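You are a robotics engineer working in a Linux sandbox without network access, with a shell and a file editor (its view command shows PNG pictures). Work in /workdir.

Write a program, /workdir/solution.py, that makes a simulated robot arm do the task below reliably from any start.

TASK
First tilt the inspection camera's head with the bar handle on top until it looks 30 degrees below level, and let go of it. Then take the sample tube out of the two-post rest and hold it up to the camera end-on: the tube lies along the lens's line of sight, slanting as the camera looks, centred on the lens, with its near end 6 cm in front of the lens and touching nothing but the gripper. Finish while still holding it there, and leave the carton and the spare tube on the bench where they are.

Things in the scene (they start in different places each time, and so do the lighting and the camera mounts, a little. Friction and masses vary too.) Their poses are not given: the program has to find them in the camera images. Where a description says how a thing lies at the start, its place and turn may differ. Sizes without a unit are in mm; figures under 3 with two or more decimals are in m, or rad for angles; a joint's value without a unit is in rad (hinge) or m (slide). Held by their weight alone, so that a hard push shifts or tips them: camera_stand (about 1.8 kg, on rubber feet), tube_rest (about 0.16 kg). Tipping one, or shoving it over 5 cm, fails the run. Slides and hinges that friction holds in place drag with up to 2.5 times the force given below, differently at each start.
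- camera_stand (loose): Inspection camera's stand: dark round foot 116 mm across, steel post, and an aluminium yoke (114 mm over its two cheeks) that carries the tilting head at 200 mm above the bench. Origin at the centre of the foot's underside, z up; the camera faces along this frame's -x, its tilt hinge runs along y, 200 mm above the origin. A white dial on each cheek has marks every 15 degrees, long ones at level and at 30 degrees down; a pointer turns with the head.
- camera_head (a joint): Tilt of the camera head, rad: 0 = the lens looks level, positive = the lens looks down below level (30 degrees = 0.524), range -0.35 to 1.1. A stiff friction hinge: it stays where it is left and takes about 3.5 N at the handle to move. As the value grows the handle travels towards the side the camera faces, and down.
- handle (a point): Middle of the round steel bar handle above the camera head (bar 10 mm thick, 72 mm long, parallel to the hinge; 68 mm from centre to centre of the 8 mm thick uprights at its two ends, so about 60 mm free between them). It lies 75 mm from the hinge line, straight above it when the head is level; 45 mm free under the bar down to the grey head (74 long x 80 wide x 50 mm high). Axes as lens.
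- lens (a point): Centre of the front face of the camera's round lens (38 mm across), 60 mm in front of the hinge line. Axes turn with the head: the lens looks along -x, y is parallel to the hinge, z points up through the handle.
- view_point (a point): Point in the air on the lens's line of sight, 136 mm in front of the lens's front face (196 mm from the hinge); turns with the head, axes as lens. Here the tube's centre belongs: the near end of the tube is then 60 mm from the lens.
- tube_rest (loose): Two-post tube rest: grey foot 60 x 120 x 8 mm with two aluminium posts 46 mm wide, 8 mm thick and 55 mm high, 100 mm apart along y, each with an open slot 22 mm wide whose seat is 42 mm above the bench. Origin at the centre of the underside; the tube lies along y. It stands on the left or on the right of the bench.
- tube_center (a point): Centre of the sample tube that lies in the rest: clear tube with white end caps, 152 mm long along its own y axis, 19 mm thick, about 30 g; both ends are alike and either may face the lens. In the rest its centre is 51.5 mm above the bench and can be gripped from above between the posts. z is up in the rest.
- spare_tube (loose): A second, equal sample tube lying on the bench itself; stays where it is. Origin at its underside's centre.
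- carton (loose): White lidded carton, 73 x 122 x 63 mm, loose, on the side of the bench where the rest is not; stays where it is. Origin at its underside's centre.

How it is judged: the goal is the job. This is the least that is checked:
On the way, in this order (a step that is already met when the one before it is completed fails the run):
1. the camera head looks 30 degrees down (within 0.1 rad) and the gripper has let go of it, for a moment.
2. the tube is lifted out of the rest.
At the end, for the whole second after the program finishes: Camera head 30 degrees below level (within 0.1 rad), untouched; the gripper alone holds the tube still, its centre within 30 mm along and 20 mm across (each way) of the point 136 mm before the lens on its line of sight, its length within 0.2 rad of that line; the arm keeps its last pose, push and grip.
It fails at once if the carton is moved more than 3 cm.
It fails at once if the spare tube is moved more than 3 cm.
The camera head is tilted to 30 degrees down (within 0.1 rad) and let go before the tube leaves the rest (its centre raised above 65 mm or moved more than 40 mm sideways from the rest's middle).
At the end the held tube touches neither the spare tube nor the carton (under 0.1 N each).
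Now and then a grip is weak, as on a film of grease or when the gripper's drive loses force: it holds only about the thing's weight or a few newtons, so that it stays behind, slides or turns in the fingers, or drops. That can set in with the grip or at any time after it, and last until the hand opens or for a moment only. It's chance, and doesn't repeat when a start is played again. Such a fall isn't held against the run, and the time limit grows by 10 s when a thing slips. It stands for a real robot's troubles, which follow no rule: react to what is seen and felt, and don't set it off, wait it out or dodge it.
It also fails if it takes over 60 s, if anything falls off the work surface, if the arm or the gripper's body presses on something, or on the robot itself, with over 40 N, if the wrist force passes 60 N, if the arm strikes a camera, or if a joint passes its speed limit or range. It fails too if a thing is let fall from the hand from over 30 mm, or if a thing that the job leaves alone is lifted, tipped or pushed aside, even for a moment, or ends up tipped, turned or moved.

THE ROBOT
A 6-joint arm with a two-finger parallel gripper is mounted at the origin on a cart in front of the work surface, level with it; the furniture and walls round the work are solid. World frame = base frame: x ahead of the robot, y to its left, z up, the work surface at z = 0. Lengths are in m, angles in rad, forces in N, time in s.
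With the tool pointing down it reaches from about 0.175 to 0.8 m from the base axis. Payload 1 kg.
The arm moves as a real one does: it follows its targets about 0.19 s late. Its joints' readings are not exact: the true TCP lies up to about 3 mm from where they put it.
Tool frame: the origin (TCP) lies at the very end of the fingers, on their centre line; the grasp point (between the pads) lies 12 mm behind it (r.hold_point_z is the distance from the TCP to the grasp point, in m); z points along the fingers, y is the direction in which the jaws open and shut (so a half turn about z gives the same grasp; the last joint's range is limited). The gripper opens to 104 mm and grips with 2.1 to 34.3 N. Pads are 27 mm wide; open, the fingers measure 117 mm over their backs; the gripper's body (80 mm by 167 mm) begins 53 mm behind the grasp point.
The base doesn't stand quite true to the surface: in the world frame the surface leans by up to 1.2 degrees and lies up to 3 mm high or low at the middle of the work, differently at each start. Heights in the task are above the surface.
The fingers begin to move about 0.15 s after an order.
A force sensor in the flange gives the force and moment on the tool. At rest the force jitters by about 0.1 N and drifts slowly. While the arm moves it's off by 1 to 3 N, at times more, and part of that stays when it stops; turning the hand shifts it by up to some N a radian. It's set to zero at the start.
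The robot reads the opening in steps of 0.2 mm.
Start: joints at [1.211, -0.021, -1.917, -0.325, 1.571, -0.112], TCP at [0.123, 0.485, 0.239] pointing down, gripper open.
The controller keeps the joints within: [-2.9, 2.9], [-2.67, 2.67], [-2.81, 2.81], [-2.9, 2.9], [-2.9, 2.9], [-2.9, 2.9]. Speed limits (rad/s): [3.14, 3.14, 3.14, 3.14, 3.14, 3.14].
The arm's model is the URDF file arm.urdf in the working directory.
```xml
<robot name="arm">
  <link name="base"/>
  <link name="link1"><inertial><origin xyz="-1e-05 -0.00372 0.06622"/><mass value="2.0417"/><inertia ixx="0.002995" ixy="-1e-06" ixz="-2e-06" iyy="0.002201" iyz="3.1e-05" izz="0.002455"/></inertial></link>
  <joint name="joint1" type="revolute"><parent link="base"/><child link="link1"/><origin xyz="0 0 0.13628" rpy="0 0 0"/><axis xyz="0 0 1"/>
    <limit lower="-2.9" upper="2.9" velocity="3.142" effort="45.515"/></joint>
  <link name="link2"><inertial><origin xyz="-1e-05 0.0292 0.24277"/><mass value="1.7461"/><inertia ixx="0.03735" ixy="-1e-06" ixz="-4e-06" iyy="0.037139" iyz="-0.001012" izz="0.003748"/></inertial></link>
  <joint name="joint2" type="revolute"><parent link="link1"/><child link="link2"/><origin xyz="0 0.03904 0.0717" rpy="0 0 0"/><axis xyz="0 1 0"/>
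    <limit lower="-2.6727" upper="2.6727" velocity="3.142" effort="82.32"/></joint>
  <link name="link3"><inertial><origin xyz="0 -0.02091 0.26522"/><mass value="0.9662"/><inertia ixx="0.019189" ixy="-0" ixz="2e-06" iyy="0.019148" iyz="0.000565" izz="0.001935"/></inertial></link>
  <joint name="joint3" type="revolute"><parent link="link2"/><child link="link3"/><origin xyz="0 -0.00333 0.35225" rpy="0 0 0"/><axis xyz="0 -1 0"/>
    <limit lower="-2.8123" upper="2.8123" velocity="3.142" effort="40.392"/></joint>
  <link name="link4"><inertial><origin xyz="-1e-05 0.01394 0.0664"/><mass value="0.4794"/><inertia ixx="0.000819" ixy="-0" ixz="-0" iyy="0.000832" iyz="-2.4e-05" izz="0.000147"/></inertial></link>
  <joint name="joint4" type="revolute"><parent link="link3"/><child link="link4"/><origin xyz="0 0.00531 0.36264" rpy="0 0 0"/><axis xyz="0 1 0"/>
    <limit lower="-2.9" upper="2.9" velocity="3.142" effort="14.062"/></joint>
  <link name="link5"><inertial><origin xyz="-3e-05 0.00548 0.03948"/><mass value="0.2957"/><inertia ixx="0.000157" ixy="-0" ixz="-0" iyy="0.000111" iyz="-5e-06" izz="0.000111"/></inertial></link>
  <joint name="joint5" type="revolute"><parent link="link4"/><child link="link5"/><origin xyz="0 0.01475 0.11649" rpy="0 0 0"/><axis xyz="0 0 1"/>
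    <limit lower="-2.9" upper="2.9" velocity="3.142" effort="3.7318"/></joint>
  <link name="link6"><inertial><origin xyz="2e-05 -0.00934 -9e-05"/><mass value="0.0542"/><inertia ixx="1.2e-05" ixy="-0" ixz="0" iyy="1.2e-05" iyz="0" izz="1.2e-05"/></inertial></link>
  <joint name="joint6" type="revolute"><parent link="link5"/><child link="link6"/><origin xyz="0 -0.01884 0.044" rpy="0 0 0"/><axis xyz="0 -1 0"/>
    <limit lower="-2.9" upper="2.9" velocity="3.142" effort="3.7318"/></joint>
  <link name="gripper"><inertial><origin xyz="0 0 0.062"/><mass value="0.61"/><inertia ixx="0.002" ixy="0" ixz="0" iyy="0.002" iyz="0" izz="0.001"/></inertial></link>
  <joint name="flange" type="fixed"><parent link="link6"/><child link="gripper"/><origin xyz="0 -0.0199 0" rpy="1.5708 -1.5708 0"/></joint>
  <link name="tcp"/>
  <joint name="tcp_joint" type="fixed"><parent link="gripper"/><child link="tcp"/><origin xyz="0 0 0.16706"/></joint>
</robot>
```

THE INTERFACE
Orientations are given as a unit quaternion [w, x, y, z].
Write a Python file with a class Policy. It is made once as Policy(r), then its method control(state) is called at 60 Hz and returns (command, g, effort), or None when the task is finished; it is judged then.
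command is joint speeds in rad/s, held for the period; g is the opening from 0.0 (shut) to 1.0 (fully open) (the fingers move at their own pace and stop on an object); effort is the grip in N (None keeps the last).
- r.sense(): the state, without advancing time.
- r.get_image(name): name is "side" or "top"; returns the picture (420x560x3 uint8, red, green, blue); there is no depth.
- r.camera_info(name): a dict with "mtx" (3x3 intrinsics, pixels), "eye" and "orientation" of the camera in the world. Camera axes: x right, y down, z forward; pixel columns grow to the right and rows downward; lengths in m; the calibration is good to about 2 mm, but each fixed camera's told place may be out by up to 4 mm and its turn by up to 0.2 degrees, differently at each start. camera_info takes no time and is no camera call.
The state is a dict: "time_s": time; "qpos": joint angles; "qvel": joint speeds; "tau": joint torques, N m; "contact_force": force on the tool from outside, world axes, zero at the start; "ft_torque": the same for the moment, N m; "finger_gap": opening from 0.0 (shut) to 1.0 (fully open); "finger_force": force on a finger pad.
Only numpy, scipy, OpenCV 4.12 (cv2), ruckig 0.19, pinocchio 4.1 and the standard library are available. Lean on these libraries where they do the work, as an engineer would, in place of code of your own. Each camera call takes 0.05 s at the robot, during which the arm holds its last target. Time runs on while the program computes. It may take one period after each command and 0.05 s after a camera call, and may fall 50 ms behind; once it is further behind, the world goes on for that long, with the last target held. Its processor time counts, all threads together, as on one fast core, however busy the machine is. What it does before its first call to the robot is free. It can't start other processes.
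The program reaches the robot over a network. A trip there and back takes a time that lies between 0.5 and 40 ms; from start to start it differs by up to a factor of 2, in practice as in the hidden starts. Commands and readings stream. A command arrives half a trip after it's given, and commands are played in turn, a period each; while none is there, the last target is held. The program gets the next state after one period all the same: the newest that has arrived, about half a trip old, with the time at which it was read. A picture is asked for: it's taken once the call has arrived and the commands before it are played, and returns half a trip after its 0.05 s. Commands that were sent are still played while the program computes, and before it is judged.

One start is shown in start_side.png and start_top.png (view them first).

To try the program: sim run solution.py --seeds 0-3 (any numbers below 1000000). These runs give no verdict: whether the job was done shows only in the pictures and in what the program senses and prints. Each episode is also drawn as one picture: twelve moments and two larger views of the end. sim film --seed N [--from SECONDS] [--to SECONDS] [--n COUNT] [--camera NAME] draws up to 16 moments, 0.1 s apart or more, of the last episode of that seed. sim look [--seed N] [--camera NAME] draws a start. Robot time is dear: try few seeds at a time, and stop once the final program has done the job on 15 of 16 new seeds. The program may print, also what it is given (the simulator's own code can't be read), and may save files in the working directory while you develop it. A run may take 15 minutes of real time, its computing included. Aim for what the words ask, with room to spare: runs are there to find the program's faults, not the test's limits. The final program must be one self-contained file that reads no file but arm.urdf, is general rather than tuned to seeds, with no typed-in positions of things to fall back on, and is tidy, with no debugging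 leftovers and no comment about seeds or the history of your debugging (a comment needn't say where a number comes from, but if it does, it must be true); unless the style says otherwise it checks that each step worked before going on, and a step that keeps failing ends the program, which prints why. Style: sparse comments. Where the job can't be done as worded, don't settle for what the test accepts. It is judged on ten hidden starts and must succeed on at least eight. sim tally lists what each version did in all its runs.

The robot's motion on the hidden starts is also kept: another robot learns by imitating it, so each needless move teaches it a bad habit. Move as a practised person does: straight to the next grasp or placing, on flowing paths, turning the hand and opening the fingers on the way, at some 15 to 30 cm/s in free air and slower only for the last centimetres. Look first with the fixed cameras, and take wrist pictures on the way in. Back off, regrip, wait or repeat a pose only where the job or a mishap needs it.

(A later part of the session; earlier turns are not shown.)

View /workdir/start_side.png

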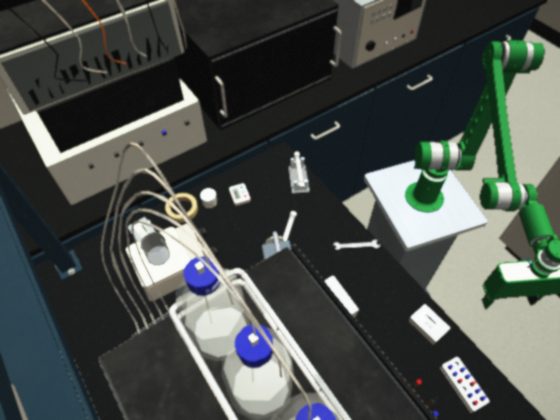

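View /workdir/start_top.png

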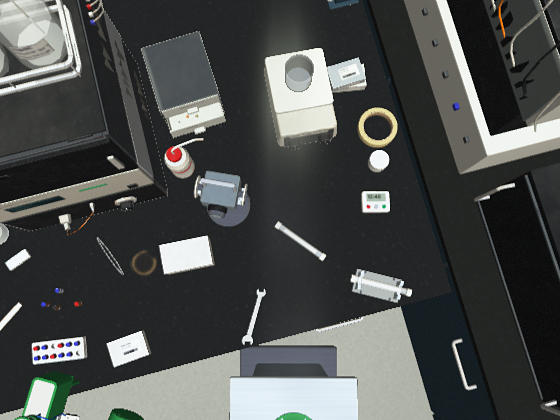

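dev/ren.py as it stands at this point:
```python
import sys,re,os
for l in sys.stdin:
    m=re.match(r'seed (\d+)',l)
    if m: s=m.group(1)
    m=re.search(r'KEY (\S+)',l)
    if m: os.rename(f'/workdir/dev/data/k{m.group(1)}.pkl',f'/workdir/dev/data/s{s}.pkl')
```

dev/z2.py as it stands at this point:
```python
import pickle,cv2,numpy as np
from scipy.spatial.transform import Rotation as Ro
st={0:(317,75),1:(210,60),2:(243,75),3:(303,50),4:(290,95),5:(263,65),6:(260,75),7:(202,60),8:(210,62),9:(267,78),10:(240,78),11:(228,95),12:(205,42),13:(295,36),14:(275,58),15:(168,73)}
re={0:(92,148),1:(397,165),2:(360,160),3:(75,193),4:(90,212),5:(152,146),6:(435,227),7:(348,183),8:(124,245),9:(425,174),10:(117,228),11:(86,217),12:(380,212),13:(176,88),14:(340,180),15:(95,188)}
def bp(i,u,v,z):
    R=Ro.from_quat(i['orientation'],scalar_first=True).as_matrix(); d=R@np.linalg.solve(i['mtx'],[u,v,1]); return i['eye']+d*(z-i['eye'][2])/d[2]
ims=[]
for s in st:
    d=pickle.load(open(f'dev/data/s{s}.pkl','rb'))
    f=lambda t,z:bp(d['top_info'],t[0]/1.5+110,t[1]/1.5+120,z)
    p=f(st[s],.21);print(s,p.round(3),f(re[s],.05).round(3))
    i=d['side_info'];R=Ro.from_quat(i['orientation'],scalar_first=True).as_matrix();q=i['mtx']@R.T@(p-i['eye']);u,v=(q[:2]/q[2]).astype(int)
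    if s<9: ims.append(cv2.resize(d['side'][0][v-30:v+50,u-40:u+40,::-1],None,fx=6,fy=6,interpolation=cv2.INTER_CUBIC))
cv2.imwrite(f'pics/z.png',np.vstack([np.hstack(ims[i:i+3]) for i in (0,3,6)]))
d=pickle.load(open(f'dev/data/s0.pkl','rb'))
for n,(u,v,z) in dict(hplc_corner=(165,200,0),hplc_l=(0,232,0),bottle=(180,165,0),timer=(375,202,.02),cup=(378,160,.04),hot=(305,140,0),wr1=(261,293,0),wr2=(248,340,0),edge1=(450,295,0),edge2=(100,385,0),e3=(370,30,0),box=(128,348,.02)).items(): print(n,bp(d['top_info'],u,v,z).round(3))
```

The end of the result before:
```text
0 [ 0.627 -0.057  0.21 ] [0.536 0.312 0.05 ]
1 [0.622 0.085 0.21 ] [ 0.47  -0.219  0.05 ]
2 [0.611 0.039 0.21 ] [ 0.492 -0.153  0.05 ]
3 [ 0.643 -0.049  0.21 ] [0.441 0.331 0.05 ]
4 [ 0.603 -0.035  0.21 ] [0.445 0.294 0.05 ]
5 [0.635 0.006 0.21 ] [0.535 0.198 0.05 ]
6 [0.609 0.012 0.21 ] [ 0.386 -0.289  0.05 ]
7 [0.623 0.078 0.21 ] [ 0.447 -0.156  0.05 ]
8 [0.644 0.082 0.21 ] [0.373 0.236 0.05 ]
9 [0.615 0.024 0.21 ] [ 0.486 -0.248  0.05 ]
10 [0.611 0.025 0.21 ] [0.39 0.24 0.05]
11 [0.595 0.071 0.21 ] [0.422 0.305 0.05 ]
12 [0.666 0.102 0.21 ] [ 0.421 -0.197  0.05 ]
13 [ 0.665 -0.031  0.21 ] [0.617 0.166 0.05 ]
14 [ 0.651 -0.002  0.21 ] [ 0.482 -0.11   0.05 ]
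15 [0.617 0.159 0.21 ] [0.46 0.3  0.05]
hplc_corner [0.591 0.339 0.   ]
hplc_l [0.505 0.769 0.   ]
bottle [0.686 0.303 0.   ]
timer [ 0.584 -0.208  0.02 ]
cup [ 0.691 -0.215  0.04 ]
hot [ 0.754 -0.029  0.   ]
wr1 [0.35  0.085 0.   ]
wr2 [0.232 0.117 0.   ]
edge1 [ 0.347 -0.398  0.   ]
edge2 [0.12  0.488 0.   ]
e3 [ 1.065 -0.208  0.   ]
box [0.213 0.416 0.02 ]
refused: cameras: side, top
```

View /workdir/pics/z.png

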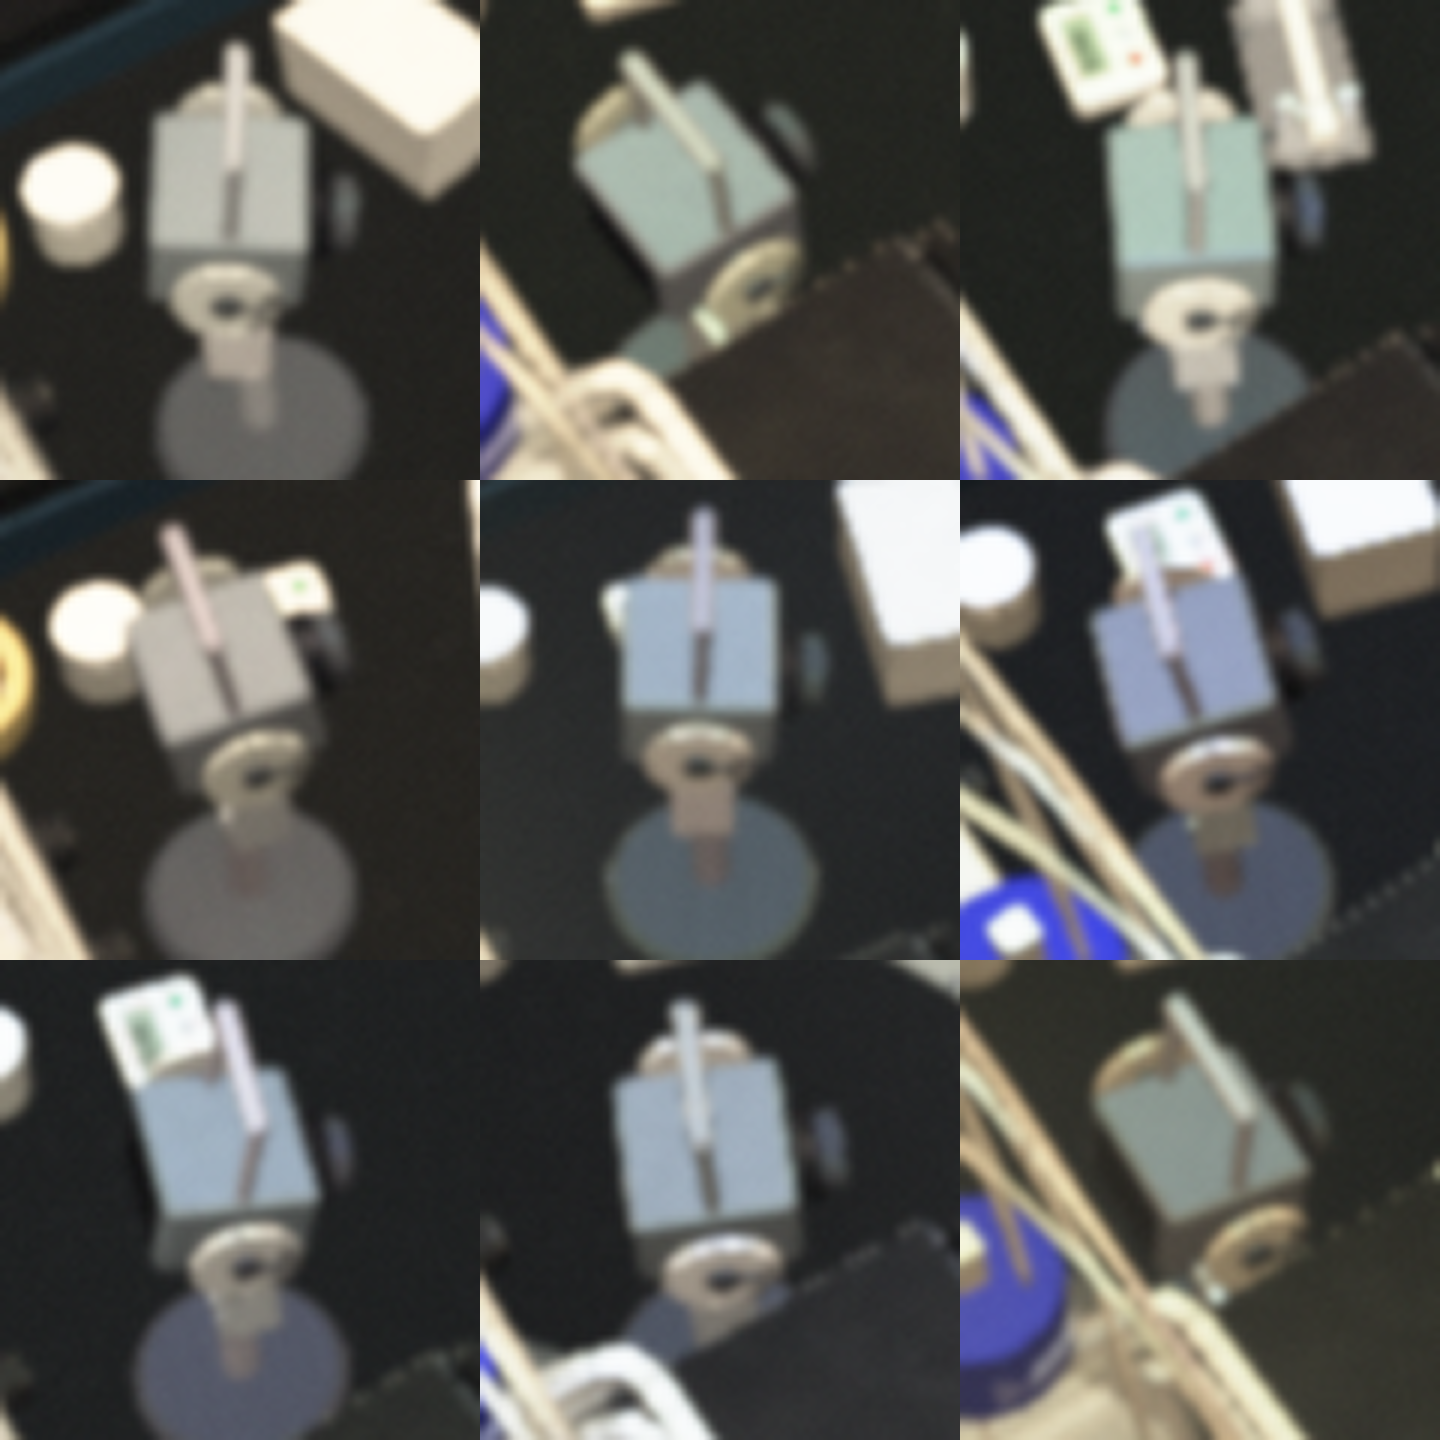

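```bash
cd /workdir; cat > dev/vis.py <<'E'
import cv2
import numpy as np
from scipy.spatial.transform import Rotation

cv2.setNumThreads(1)

HINGE_Z = 0.200
HANDLE_R = 0.075
TUBE_LEN = 0.152
TUBE_R = 0.0095
REST_Z = 0.0515
UP = np.array([0.0, 0.0, 1.0])


def rot(axis, angle):
    c, s = np.cos(angle), np.sin(angle)
    i, j = {"x": (1, 2), "y": (2, 0), "z": (0, 1)}[axis]
    m = np.eye(3)
    m[i, i], m[i, j], m[j, i], m[j, j] = c, -s, s, c
    return m


def box(centre, size):
    corners = np.array([[i, j, k] for i in (-1, 1) for j in (-1, 1) for k in (-1, 1)])
    return (np.array(centre) + corners * np.array(size) / 2) / 1000


def cylinder(centre, axis, radius, length, sides=20):
    a = np.linspace(0, 2 * np.pi, sides, endpoint=False)
    pts = [[h, radius * np.cos(t), radius * np.sin(t)] for h in (-length / 2, length / 2) for t in a]
    return (np.array(centre) + np.roll(pts, "xyz".index(axis), axis=1)) / 1000


# Models are lists of (colour patch, convex solid), lowest first; sizes in mm.
D = dict(fz=12., dy=55., dr=27., hx=0., hl=74., hw=80., l1=21., l1x=48., cw=30.)
def build():
    global FOOT, YOKE, HEAD
    FOOT = [(1, cylinder((0, 0, D['fz']/2 - 200), "z", 58, D['fz'], 40))]
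    YOKE = ([(2, box((0, y, -20), (D['cw'], 8, 60))) for y in (-48, 48)]
        + [(3, box((0, y, 5), (16, 12, 10))) for y in (-47, 47)]
        + [(4, cylinder((0, y, 0), "y", D['dr'], 2.5)) for y in (-D['dy'], D['dy'])])
    HEAD = ([(5, box((D['hx'], 0, 0), (D['hl'], D['hw'], 50))),
         (6, cylinder((-(37+D['l1x'])/2, 0, 0), "x", D['l1'], D['l1x']-37)),
         (7, cylinder((-(60+D['l1x'])/2, 0, 0), "x", 19, 60-D['l1x'])),
         (8, box((D['hx'], 0, 25), (D['hl']-2, D['hw']-2, 0)))]
        + [(9, cylinder((0, y, 50), "z", 4, 50, 8)) for y in (-34, 34)]
        + [(10, cylinder((0, 0, 75), "y", 5, 72, 12))])
build()
REST = ([(1, box((0, 0, 4), (60, 120, 8)))]
        + [(2, box((0, y, 25), (46, 8, 34))) for y in (-50, 50)]
        + [(2, box((x, y, 48), (12, 8, 14))) for x in (-17, 17) for y in (-50, 50)]
        + [(3, box((x, y, 55), (12, 8, 0))) for x in (-17, 17) for y in (-50, 50)])
TUBE = ([(4, cylinder((0, 0, 0), "y", 8.5, 130, 12)), (5, cylinder((0, 0, 0), "y", 6, 100, 12))]
        + [(6, cylinder((0, y, 0), "y", 9.5, 13, 12)) for y in (-69.5, 69.5)])


def placed(model, position, turn):
    return [(patch, pts @ turn.T + position) for patch, pts in model]


def stand_model(p):
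    x, y, yaw, tilt, foot_dx, foot_dy = p
    hinge, turn = np.array([x, y, HINGE_Z]), rot("z", yaw)
    return (placed(FOOT, hinge + [foot_dx, foot_dy, 0], turn) + placed(YOKE, hinge, turn)
            + placed(HEAD, hinge, turn @ rot("y", -tilt)))


def rest_model(p):
    x, y, yaw, slide = p
    turn = rot("z", yaw)
    return (placed(REST, np.array([x, y, 0]) - slide * turn[:, 1], turn)
            + placed(TUBE, np.array([x, y, REST_Z]), turn))


def lying_tube_model(p):
    return placed(TUBE, np.array([p[0], p[1], TUBE_R]), rot("z", p[2]))


class Picture:
    FINE = 4

    def __init__(self, image, info):
        self.rgb = image.astype(np.float32)
        self.grey = self.rgb.mean(axis=2)
        self.eye = np.array(info["eye"])
        turn = Rotation.from_quat(np.roll(info["orientation"], -1)).as_matrix()
        self.matrix = np.array(info["mtx"]) @ turn.T

    def project(self, pts):
        p = (pts - self.eye) @ self.matrix.T
        return p[..., :2] / p[..., 2:]

    def on_plane(self, pixel, z):
        ray = np.linalg.solve(self.matrix, [pixel[0], pixel[1], 1.0])
        return self.eye + ray * (z - self.eye[2]) / ray[2]

    def window(self, model, margin):
        uv = self.project(np.vstack([pts for _, pts in model]))
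        low = np.maximum(np.floor(uv.min(axis=0)) - margin, 0).astype(int)
        high = np.minimum(np.ceil(uv.max(axis=0)) + margin, self.grey.shape[::-1]).astype(int)
        return low, high

    def patches(self, model, low, high, fine):
        w, h = (high - low) * fine
        out = np.zeros((h, w), np.uint8)
        for patch, pts in model:
            uv = (self.project(pts) - low + 0.5) * fine - 0.5
            cv2.fillConvexPoly(out, cv2.convexHull(np.rint(uv * 16).astype(np.int32)), patch, cv2.LINE_8, 4)
        return out

    def shaded(self, model, low, high, shades, blur):
        ...

    def fit(self, make, p, steps, rounds=8, blur=0.8):
        """Gauss-Newton on the pose, with each patch's colour solved for. Returns pose and misfit."""
        p, steps = np.array(p, float), np.array(steps, float)
        low, high = self.window(make(p), 6)
        w, h = high - low
        n = self.FINE
        seen = cv2.GaussianBlur(self.rgb[low[1]:high[1], low[0]:high[0]], (0, 0), blur).reshape(-1, 3)
        count = max(patch for patch, _ in make(p)) + 1
        cell = (np.arange(h * n)[:, None] // n * w + np.arange(w * n) // n) * count
        lut = np.zeros((256, 1, 3), np.uint8)

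        def draw(q):
            fine = cv2.applyColorMap(self.patches(make(q), low, high, n), lut)
            small = cv2.resize(fine, (w, h), interpolation=cv2.INTER_AREA).astype(np.float32)
            return cv2.GaussianBlur(small, (0, 0), blur).ravel()

        weight = np.ones(w * h, np.float32)
        for k in range(rounds + 1):
            cover = np.bincount((cell + self.patches(make(p), low, high, n)).ravel(), minlength=w * h * count)
            cover = cv2.GaussianBlur(cover.reshape(h, w, count).astype(np.float32) / n**2, (0, 0), blur)
            cover = cover.reshape(-1, count)
            for _ in range(2):
                weighted = cover.T * weight
                colours = np.linalg.solve(weighted @ cover + 1e-2 * np.eye(count), weighted @ seen).clip(0, 255)
                error = seen - cover @ colours
                weight = 1 / (1 + (error**2).mean(axis=1) / 20**2)
            if k == rounds:
                break
            lut[:count, 0] = np.rint(colours)
            jac = np.array([draw(p + d) - draw(p - d) for d in np.diag(steps)]) / 2
            weighted = jac * np.repeat(weight, 3)
            move = np.linalg.solve(weighted @ jac.T + 50 * np.eye(len(p)), weighted @ error.ravel())
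            p += steps * move.clip(-4, 4)
            if np.abs(move).max() < 0.05:
                break
        near = cover[:, 0] < 0.98
        misfit = np.abs(error[near]).mean() / np.abs(seen[near] - seen[near].mean(axis=0)).mean()
        self.dbg = (seen.reshape(h, w, 3), (cover @ colours).reshape(h, w, 3), colours, k)
        return p, misfit
E
cat > dev/t1.py <<'E'
import sys,pickle,time;sys.path.insert(0,'dev')
from vis import *
import vis
np.set_printoptions(precision=4,suppress=True,linewidth=150)
st={0:(317,75),1:(210,60),2:(243,75),3:(303,50),4:(290,95),5:(263,65),6:(260,75),7:(202,60),8:(210,62),9:(267,78),10:(240,78),11:(228,95),12:(205,42),13:(295,36),14:(275,58),15:(168,73)}
ims=[];Ds=[]
keys=list(D);D0=dict(D)
for s,t in st.items():
    d=pickle.load(open(f'dev/data/s{s}.pkl','rb'));P=Picture(d['top'][0],d['top_info'])
    c=P.on_plane((t[0]/1.5+110,t[1]/1.5+120),.21)
    t0=time.time();D.update(D0);build()
    p,m=min((P.fit(stand_model,[c[0],c[1],0,tl,0,0],[.001,.001,.02,.02,.001,.001],25) for tl in(-.2,0,.2)),key=lambda a:a[1])
    def mk(q):
        D.update(zip(keys,q[6:]));build();return vis.stand_model(q[:6])
    q,m2=P.fit(mk,list(p)+list(D0.values()),[.001,.001,.02,.02,.001,.001]+[.01]+[1.5]*(len(keys)-1),15)
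    print(s,p,round(m,3),round(m2,3),q[6:].round(1),q[3].round(3));Ds.append(q[6:])
    ims.append(cv2.resize(np.hstack(P.dbg[:2])[...,::-1].clip(0,255).astype(np.uint8),(520,300)))
print(dict(zip(keys,np.median(Ds,0).round(1))),P.dbg[2].mean(1))
cv2.imwrite('pics/z.png',np.vstack([np.hstack(ims[i:i+3]) for i in (0,3,6,9,12)]))
E
python3 dev/t1.py
```

View /workdir/pics/z.png

```text
0 [ 0.6421 -0.0573 -0.2948  0.0953  0.0047  0.001 ] 0.188 0.156 [12.  55.3 24.7 -0.4 72.8 78.6 21.9 50.8 24.4] 0.116
1 [ 0.6338  0.0869  0.2658 -0.0972  0.0021  0.0013] 0.224 0.187 [12.  55.1 23.9 -1.7 72.5 78.5 21.8 51.1 22.7] -0.056
2 [ 0.6185  0.0396 -0.2448  0.0361  0.0057  0.0041] 0.19 0.163 [12.  55.3 23.8 -1.  73.3 78.5 22.3 51.  22.9] 0.061
3 [ 0.6533 -0.0491  0.05   -0.1319  0.0101 -0.0003] 0.224 0.195 [11.9 55.3 24.9 -1.9 73.  78.2 21.7 51.4 23.3] -0.102
4 [ 0.6095 -0.0353 -0.2554  0.0177  0.001  -0.0014] 0.151 0.13 [12.  55.2 24.8 -1.  73.6 79.5 22.4 50.9 24.3] 0.042
5 [ 0.6406  0.0045 -0.1322 -0.1628  0.0047  0.0026] 0.186 0.166 [12.  55.  24.6 -2.2 73.7 79.3 22.2 51.3 23.4] -0.136
6 [ 0.6211  0.0104 -0.0689  0.1603  0.0011  0.0003] 0.167 0.143 [12.  55.2 24.3 -0.2 73.7 79.4 22.3 52.2 22.7] 0.177
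7 [ 0.6329  0.0809 -0.1647 -0.0501  0.0052  0.0029] 0.185 0.165 [12.  55.2 25.  -1.7 74.  79.9 22.5 51.2 22.4] -0.035
8 [0.6482 0.0847 0.1714 0.1276 0.0026 0.0001] 0.204 0.178 [12.  55.2 24.3 -0.3 72.9 78.9 22.4 51.  23.1] 0.141
9 [ 0.6209  0.0249  0.1632  0.0608  0.0014 -0.0013] 0.196 0.175 [12.  55.4 24.2 -0.8 73.6 79.3 22.2 51.3 23. ] 0.079
10 [ 0.6101  0.0241 -0.2087 -0.0163  0.0019  0.0007] 0.221 0.193 [12.  55.3 24.6 -0.8 72.7 78.6 21.9 50.8 24.6] 0.009
11 [ 0.5924  0.0721 -0.2809 -0.1311  0.0084  0.0002] 0.215 0.182 [12.  54.9 24.7 -1.8 72.5 77.9 21.4 51.5 23.2] -0.096
12 [ 0.6638  0.1055 -0.1926 -0.0397  0.0072 -0.0016] 0.177 0.163 [12.  55.  24.7 -1.8 73.9 80.3 22.2 51.3 22. ] -0.012
13 [ 0.6626 -0.0286 -0.1426 -0.1631  0.004   0.0005] 0.168 0.143 [12.  55.3 24.7 -1.9 74.  79.2 21.8 51.4 24.4] -0.141
14 [ 0.6541 -0.001   0.2199  0.0646  0.0055 -0.0019] 0.193 0.175 [12.  55.  25.1 -0.6 73.2 78.3 22.2 50.6 22.9] 0.081
15 [ 0.6177  0.1601 -0.2813  0.0344  0.0034  0.0042] 0.202 0.196 [12.  55.6 26.  -0.5 73.6 79.5 23.1 50.9 27.9] 0.042
{'fz': np.float64(12.0), 'dy': np.float64(55.2), 'dr': np.float64(24.7), 'hx': np.float64(-1.0), 'hl': np.float64(73.4), 'hw': np.float64(79.0), 'l1': np.float64(22.2), 'l1x': np.float64(51.1), 'cw': np.float64(23.1)} [ 45.3112  88.0727 224.4039 104.3741 136.0099  73.9885  52.6115  83.9286 143.3109  85.5993 195.768 ]
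```

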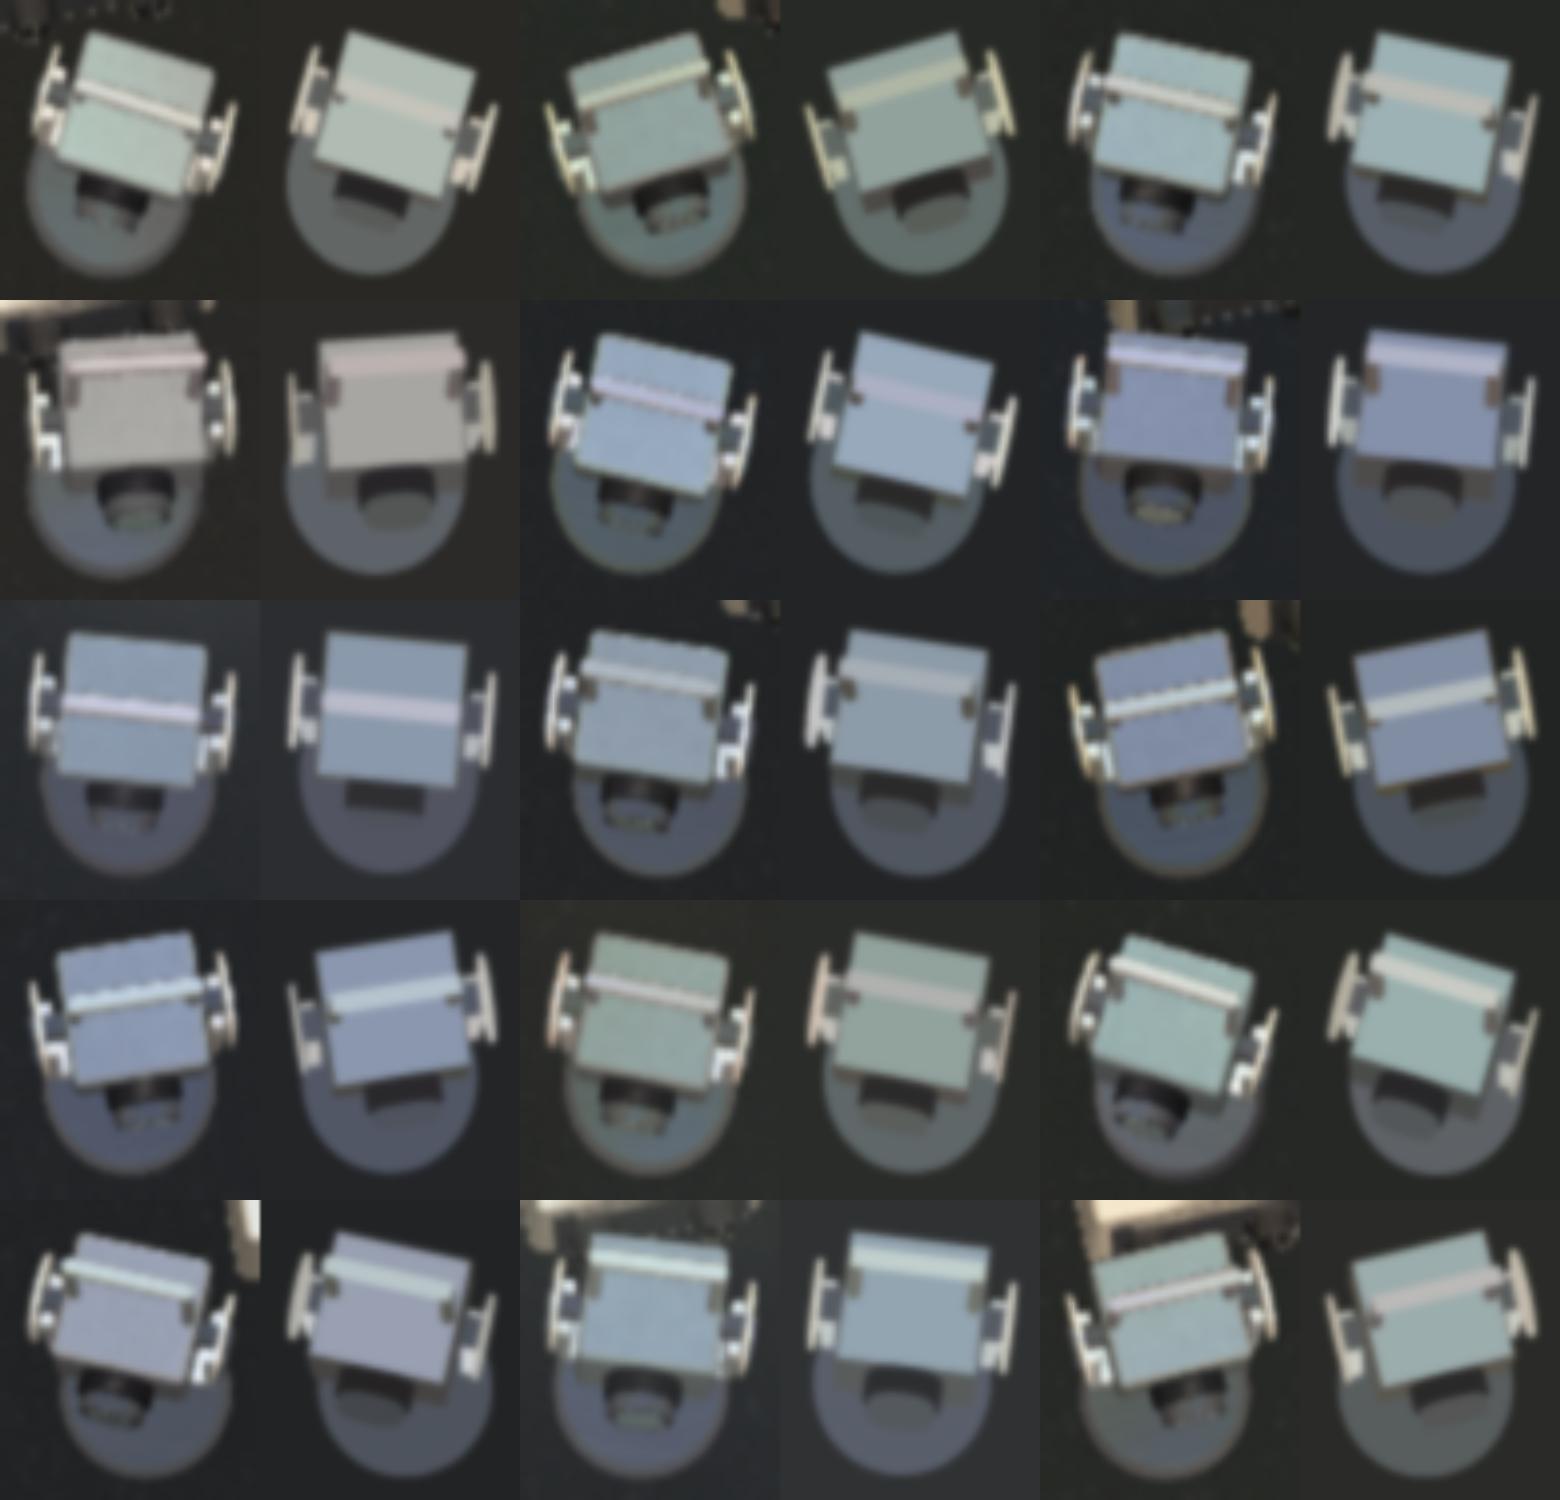

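```bash
cd /workdir; python3 - <<'E'
s=open('dev/vis.py').read()
a=s.index("# Models are lists");b=s.index("REST = (")
s=s[:a]+'''# A model is a list of (colour patch, convex solid), lowest first, in mm. Patch 0 is the bench.
FOOT = [(1, cylinder((0, 0, -192), "z", 57, 12, 32))]
YOKE = ([(2, box((0, y, -22), (24, 8, 60))) for y in (-49, 49)]
        + [(3, box((0, y, 5), (14, 12, 10))) for y in (-47, 47)]
        + [(4, cylinder((0, y, 0), "y", 25, 2.5)) for y in (-55, 55)])
HEAD = ([(5, box((0, 0, 0), (74, 80, 47))),
         (6, cylinder((-44, 0, 0), "x", 22, 14)),
         (7, cylinder((-55.5, 0, 0), "x", 19, 9)),
         (8, box((0, 0, 25), (70, 76, 0)))]
        + [(9, cylinder((0, y, 50), "z", 4, 50, 8)) for y in (-34, 34)]
        + [(10, cylinder((0, 0, 75), "y", 5, 72, 12)), (11, cylinder((0, 0, 77), "y", 3, 72, 8))])
'''+s[b:]
a=s.index("    def shaded");b=s.index("    def fit")
s=s[:a]+'''    def candidates(self, make, greys, z, yaws, count, allowed):
        """Best matches (x, y, yaw) of a rough drawing of the model, at places that are allowed."""
        scene = np.sqrt(cv2.pyrDown(self.grey))
        middle = np.array([*WORK_MIDDLE, z])
        anchor = self.project(middle)
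        best, best_yaw = np.zeros_like(scene), np.zeros_like(scene)
        for yaw in yaws:
            model = make([middle[0], middle[1], yaw])
            low, high = self.window(model, 4)
            drawing = np.float32(greys)[self.patches(model, low, high, 1)]
            score = cv2.matchTemplate(scene, np.sqrt(cv2.pyrDown(drawing)), cv2.TM_CCOEFF_NORMED)
            shift = np.float32([[1, 0, (anchor[0] - low[0]) / 2], [0, 1, (anchor[1] - low[1]) / 2]])
            score = cv2.warpAffine(score, shift, scene.shape[::-1])
            best_yaw[score > best] = yaw
            best = np.maximum(best, score)
        rows, cols = np.nonzero((best == cv2.dilate(best, np.ones((7, 7)))) & (best > 0.3))
        found = []
        for k in np.argsort(-best[rows, cols]):
            place = self.on_plane((2 * cols[k], 2 * rows[k]), z)[:2]
            if allowed(place) and len(found) < count:
                found.append([*place, best_yaw[rows[k], cols[k]], best[rows[k], cols[k]]])
        return found

'''+s[b:]
s=s.replace("UP = np","WORK_MIDDLE = (0.5, 0.0)\nUP = np")
s=s.replace('''    x, y, yaw, tilt, foot_dx, foot_dy = p
''','''    x, y, yaw, tilt, foot_dx, foot_dy = [*p, 0, 0, 0][:6]
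''').replace("x, y, yaw, slide = p","x, y, yaw, slide = [*p, 0][:4]")
s+='''

STAND_GREYS = [40, 90, 190, 80, 190, 85, 45, 85, 160, 90, 150, 200]
TUBE_GREYS = [40, 180, 110, 235, 200, 240, 240]


def in_reach(place):
    return place[0] > 0.15 and 0.2 < np.hypot(*place) < 0.8
'''
open('dev/vis.py','w').write(s)
E
cat > dev/t2.py <<'E'
import sys,pickle,time;sys.path.insert(0,'dev')
from vis import *
np.set_printoptions(precision=4,suppress=True,linewidth=150)
ims=[]
for s in range(16):
    d=pickle.load(open(f'dev/data/s{s}.pkl','rb'));P=Picture(d['top'][0],d['top_info'])
    print('seed',s)
    for mk,g,z,ys,st in ((stand_model,STAND_GREYS,.2,np.arange(-.8,.81,.2),[.001,.001,.02,.02,.001,.001]),(rest_model,TUBE_GREYS,REST_Z,np.arange(0,np.pi,np.pi/16),[.001,.001,.015,.001]),(lying_tube_model,TUBE_GREYS,TUBE_R,np.arange(0,np.pi,np.pi/24),[.001,.001,.015])):
        t0=time.process_time();cs=P.candidates(mk,g,z,ys,3,in_reach);t1=time.process_time()
        o=[]
        for i,c in enumerate(cs):
            p,m=P.fit(mk,(c[:3]+[0,0,0])[:len(st)],st,10)
            if i==0:
                if mk!=stand_model and s<9: ims.append(cv2.resize(np.hstack(P.dbg[:2])[...,::-1].clip(0,255).astype(np.uint8),(520,240)))
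                o.append(f'{p} k{P.dbg[3]}')
            o.append('(%.2f %.2f sc %.2f mis %.2f)'%(p[0],p[1],c[3],m))
        print('  ',*o,'%.3f %.3f'%(t1-t0,time.process_time()-t1))
cv2.imwrite('pics/z.png',np.vstack([np.hstack(ims[i:i+3]) for i in (0,3,6,9,12,15)]))
E
OMP_NUM_THREADS=1 python3 dev/t2.py
```

View /workdir/pics/z.png

```text
seed 0
   [ 0.6429 -0.0575 -0.2952  0.1202  0.0025  0.0016] k7 (0.64 -0.06 sc 0.89 mis 0.14) (0.48 -0.21 sc 0.81 mis 0.25) (0.52 0.28 sc 0.70 mis 0.47) 0.019 0.216
   [ 0.5424  0.3124  0.2142 -0.0034] k4 (0.54 0.31 sc 0.93 mis 0.22) (0.22 0.57 sc 0.84 mis 0.61) (0.51 -0.24 sc 0.80 mis 0.55) 0.025 0.104
   [ 0.4318 -0.0004  2.3226] k8 (0.43 -0.00 sc 0.92 mis 0.18) (0.30 0.10 sc 0.77 mis 0.54) (0.46 0.48 sc 0.72 mis 0.40) 0.033 0.059
seed 1
   [ 0.6349  0.0871  0.2656 -0.0677 -0.0003  0.0005] k6 (0.63 0.09 sc 0.84 mis 0.18) (0.45 0.30 sc 0.83 mis 0.26) (0.47 -0.18 sc 0.73 mis 0.46) 0.016 0.199
   [ 0.4742 -0.2185 -0.0532 -0.0015] k7 (0.47 -0.22 sc 0.91 mis 0.21) (0.22 0.58 sc 0.84 mis 0.62) (0.22 0.41 sc 0.77 mis 0.41) 0.024 0.113
   [0.4168 0.0258 2.3227] k10 (0.42 0.03 sc 0.83 mis 0.18) (0.30 0.10 sc 0.81 mis 0.55) (0.45 0.48 sc 0.76 mis 0.38) 0.031 0.060
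seed 2
   [ 0.6193  0.0396 -0.2469  0.0579  0.0033  0.0044] k5 (0.62 0.04 sc 0.92 mis 0.15) (0.47 0.20 sc 0.83 mis 0.29) (0.48 -0.13 sc 0.70 mis 0.46) 0.014 0.172
   [ 0.4986 -0.1527  2.9887 -0.0012] k6 (0.50 -0.15 sc 0.95 mis 0.21) (0.22 0.57 sc 0.84 mis 0.54) (0.49 0.22 sc 0.81 mis 0.64) 0.024 0.112
   [0.4121 0.0045 2.4687] k6 (0.41 0.00 sc 0.90 mis 0.19) (0.31 0.10 sc 0.74 mis 0.54) (0.19 -0.41 sc 0.71 mis 0.44) 0.031 0.050
seed 3
   [ 0.6542 -0.0491  0.0503 -0.1063  0.0076  0.    ] k6 (0.65 -0.05 sc 0.85 mis 0.19) (0.43 -0.19 sc 0.82 mis 0.28) (0.43 0.29 sc 0.73 mis 0.48) 0.015 0.182
   [0.4451 0.3358 0.0218 0.0059] k7 (0.45 0.34 sc 0.86 mis 0.24) (0.22 0.57 sc 0.84 mis 0.61) (0.45 -0.22 sc 0.77 mis 0.49) 0.026 0.128
   [ 0.4678 -0.0232  2.9877] k5 (0.47 -0.02 sc 0.93 mis 0.20) (0.30 0.10 sc 0.79 mis 0.54) (0.18 -0.42 sc 0.70 mis 0.44) 0.033 0.042
seed 4
   [ 0.6105 -0.0356 -0.2543  0.0466 -0.0014 -0.0007] k5 (0.61 -0.04 sc 0.90 mis 0.13) (0.44 -0.16 sc 0.83 mis 0.31) (0.44 0.27 sc 0.73 mis 0.48) 0.014 0.182
   [ 0.448   0.2973  0.8062 -0.0016] k10 (0.45 0.30 sc 0.92 mis 0.20) (0.22 0.58 sc 0.85 mis 0.62) (0.23 0.40 sc 0.76 mis 0.42) 0.025 0.124
   [0.4457 0.0638 2.9703] k5 (0.45 0.06 sc 0.85 mis 0.16) (0.30 0.10 sc 0.79 mis 0.55) (0.45 0.48 sc 0.74 mis 0.41) 0.032 0.047
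seed 5
   [ 0.6416  0.0044 -0.1357 -0.1368  0.0022  0.0028] k9 (0.64 0.00 sc 0.86 mis 0.18) (0.47 -0.18 sc 0.83 mis 0.31) (0.51 0.17 sc 0.72 mis 0.48) 0.014 0.197
   [ 0.5426  0.201   2.7339 -0.0043] k6 (0.54 0.20 sc 0.93 mis 0.19) (0.22 0.57 sc 0.85 mis 0.54) (0.49 -0.20 sc 0.77 mis 0.49) 0.022 0.103
   [ 0.4764 -0.0101  2.3817] k5 (0.48 -0.01 sc 0.91 mis 0.16) (0.30 0.10 sc 0.73 mis 0.55) (0.45 0.47 sc 0.71 mis 0.41) 0.030 0.050
seed 6
   [ 0.6215  0.0104 -0.069   0.1725 -0.0005  0.0003] k8 (0.62 0.01 sc 0.91 mis 0.13) (0.44 0.29 sc 0.86 mis 0.26) (0.39 -0.25 sc 0.68 mis 0.55) 0.013 0.197
   [ 0.3873 -0.2862  0.4469  0.0027] k7 (0.39 -0.29 sc 0.93 mis 0.20) (0.22 0.57 sc 0.85 mis 0.62) (0.46 0.32 sc 0.81 mis 0.33) 0.023 0.108
   [0.4493 0.0389 1.9212] k5 (0.45 0.04 sc 0.88 mis 0.19) (0.30 0.10 sc 0.76 mis 0.54) (0.45 0.47 sc 0.72 mis 0.39) 0.031 0.047
seed 7
   [ 0.6337  0.0809 -0.1659 -0.035   0.0029  0.0027] k4 (0.63 0.08 sc 0.90 mis 0.18) (0.45 0.20 sc 0.84 mis 0.32) (0.44 -0.13 sc 0.74 mis 0.52) 0.013 0.167
   [ 0.4489 -0.1558  0.6406 -0.0004] k10 (0.45 -0.16 sc 0.93 mis 0.19) (0.22 0.57 sc 0.83 mis 0.55) (0.47 0.22 sc 0.80 mis 0.55) 0.025 0.120
   [0.4147 0.0333 2.2152] k6 (0.41 0.03 sc 0.86 mis 0.16) (0.30 0.10 sc 0.79 mis 0.55) (0.45 0.47 sc 0.74 mis 0.40) 0.030 0.046
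seed 8
   [ 0.6487  0.0847  0.1711  0.1382  0.0006 -0.0002] k10 (0.65 0.08 sc 0.88 mis 0.16) (0.42 -0.24 sc 0.85 mis 0.24) (0.37 0.21 sc 0.73 mis 0.45) 0.013 0.206
   [0.374  0.2374 2.623  0.0006] k10 (0.37 0.24 sc 0.92 mis 0.19) (0.22 0.57 sc 0.84 mis 0.56) (0.43 -0.28 sc 0.80 mis 0.61) 0.024 0.122
   [ 0.4312 -0.0037  1.9687] k8 (0.43 -0.00 sc 0.94 mis 0.19) (0.30 0.10 sc 0.74 mis 0.55) (0.45 0.47 sc 0.73 mis 0.42) 0.031 0.057
seed 9
   [ 0.6216  0.0249  0.1631  0.0765 -0.0008 -0.0014] k9 (0.62 0.02 sc 0.91 mis 0.17) (0.45 0.31 sc 0.84 mis 0.26) (0.47 -0.21 sc 0.72 mis 0.43) 0.014 0.207
   [ 0.4871 -0.2479  2.8214 -0.0035] k8 (0.49 -0.25 sc 0.93 mis 0.19) (0.22 0.57 sc 0.84 mis 0.53) (0.47 0.34 sc 0.80 mis 0.54) 0.028 0.116
   [0.4322 0.0128 2.7059] k4 (0.43 0.01 sc 0.89 mis 0.16) (0.31 0.10 sc 0.75 mis 0.55) (0.46 0.47 sc 0.72 mis 0.39) 0.031 0.046
seed 10
   [ 0.6111  0.024  -0.2125  0.0107 -0.0006  0.0012] k5 (0.61 0.02 sc 0.92 mis 0.18) (0.47 -0.17 sc 0.85 mis 0.26) (0.39 0.21 sc 0.73 mis 0.47) 0.014 0.168
   [ 0.3897  0.241  -0.0497  0.0053] k6 (0.39 0.24 sc 0.88 mis 0.21) (0.22 0.58 sc 0.84 mis 0.54) (0.48 -0.20 sc 0.79 mis 0.49) 0.023 0.100
   [0.4174 0.0258 2.4879] k9 (0.42 0.03 sc 0.89 mis 0.19) (0.30 0.10 sc 0.76 mis 0.56) (0.45 0.48 sc 0.73 mis 0.39) 0.033 0.062
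seed 11
   [ 0.5933  0.0719 -0.2837 -0.1041  0.0057  0.0001] k7 (0.59 0.07 sc 0.89 mis 0.17) (0.42 -0.19 sc 0.84 mis 0.26) (0.41 0.28 sc 0.72 mis 0.45) 0.014 0.194
   [0.4231 0.3096 1.0084 0.0037] k10 (0.42 0.31 sc 0.89 mis 0.26) (0.21 0.57 sc 0.83 mis 0.56) (0.43 -0.23 sc 0.79 mis 0.54) 0.025 0.123
   [0.4412 0.0042 1.906 ] k9 (0.44 0.00 sc 0.87 mis 0.20) (0.30 0.10 sc 0.76 mis 0.55) (0.45 0.47 sc 0.71 mis 0.39) 0.031 0.059
seed 12
   [ 0.6647  0.1056 -0.1956 -0.0187  0.0046 -0.002 ] k5 (0.66 0.11 sc 0.84 mis 0.17) (0.38 0.23 sc 0.83 mis 0.32) (0.41 -0.17 sc 0.74 mis 0.47) 0.014 0.171
   [ 0.4211 -0.1971  0.6638 -0.0015] k9 (0.42 -0.20 sc 0.94 mis 0.20) (0.22 0.57 sc 0.83 mis 0.62) (0.39 0.25 sc 0.80 mis 0.34) 0.025 0.117
   [0.4064 0.0052 2.7707] k4 (0.41 0.01 sc 0.89 mis 0.17) (0.30 0.10 sc 0.78 mis 0.54) (0.45 0.47 sc 0.73 mis 0.38) 0.030 0.047
seed 13
   [ 0.4871 -0.225  -0.4206 -0.1033  0.0099 -0.0054] k10 (0.49 -0.22 sc 0.82 mis 0.27) (0.66 -0.03 sc 0.81 mis 0.15) (0.59 0.14 sc 0.71 mis 0.40) 0.013 0.199
   [ 0.6226  0.1674  0.3232 -0.0011] k7 (0.62 0.17 sc 0.92 mis 0.21) (0.23 0.57 sc 0.83 mis 0.64) (0.51 -0.26 sc 0.78 mis 0.39) 0.024 0.110
   [ 0.4555 -0.0175  2.8989] k5 (0.46 -0.02 sc 0.91 mis 0.17) (0.31 0.10 sc 0.80 mis 0.55) (0.46 0.48 sc 0.73 mis 0.41) 0.031 0.048
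seed 14
   [0.4175 0.2722 0.2267 0.1027 0.0157 0.0078] k10 (0.42 0.27 sc 0.83 mis 0.30) (0.65 -0.00 sc 0.82 mis 0.16) (0.76 0.24 sc 0.72 mis 0.33) 0.013 0.186
   [ 0.4832 -0.1088  0.5163 -0.0001] k8 (0.48 -0.11 sc 0.92 mis 0.21) (0.22 0.57 sc 0.84 mis 0.57) (0.44 0.30 sc 0.77 mis 0.53) 0.025 0.132
   [0.4155 0.0601 3.0243] k4 (0.42 0.06 sc 0.89 mis 0.19) (0.31 0.10 sc 0.76 mis 0.52) (0.45 0.48 sc 0.73 mis 0.40) 0.031 0.040
seed 15
   [ 0.6181  0.1601 -0.2784  0.0429  0.0016  0.0036] k5 (0.62 0.16 sc 0.86 mis 0.20) (0.48 -0.20 sc 0.82 mis 0.25) (0.45 0.26 sc 0.73 mis 0.48) 0.013 0.195
   [0.4644 0.3027 0.2074 0.0048] k6 (0.46 0.30 sc 0.91 mis 0.21) (0.22 0.57 sc 0.83 mis 0.63) (0.50 -0.23 sc 0.77 mis 0.47) 0.024 0.100
   [0.4547 0.0221 2.6577] k3 (0.45 0.02 sc 0.94 mis 0.16) (0.30 0.10 sc 0.75 mis 0.53) (0.45 0.48 sc 0.71 mis 0.41) 0.030 0.045
```

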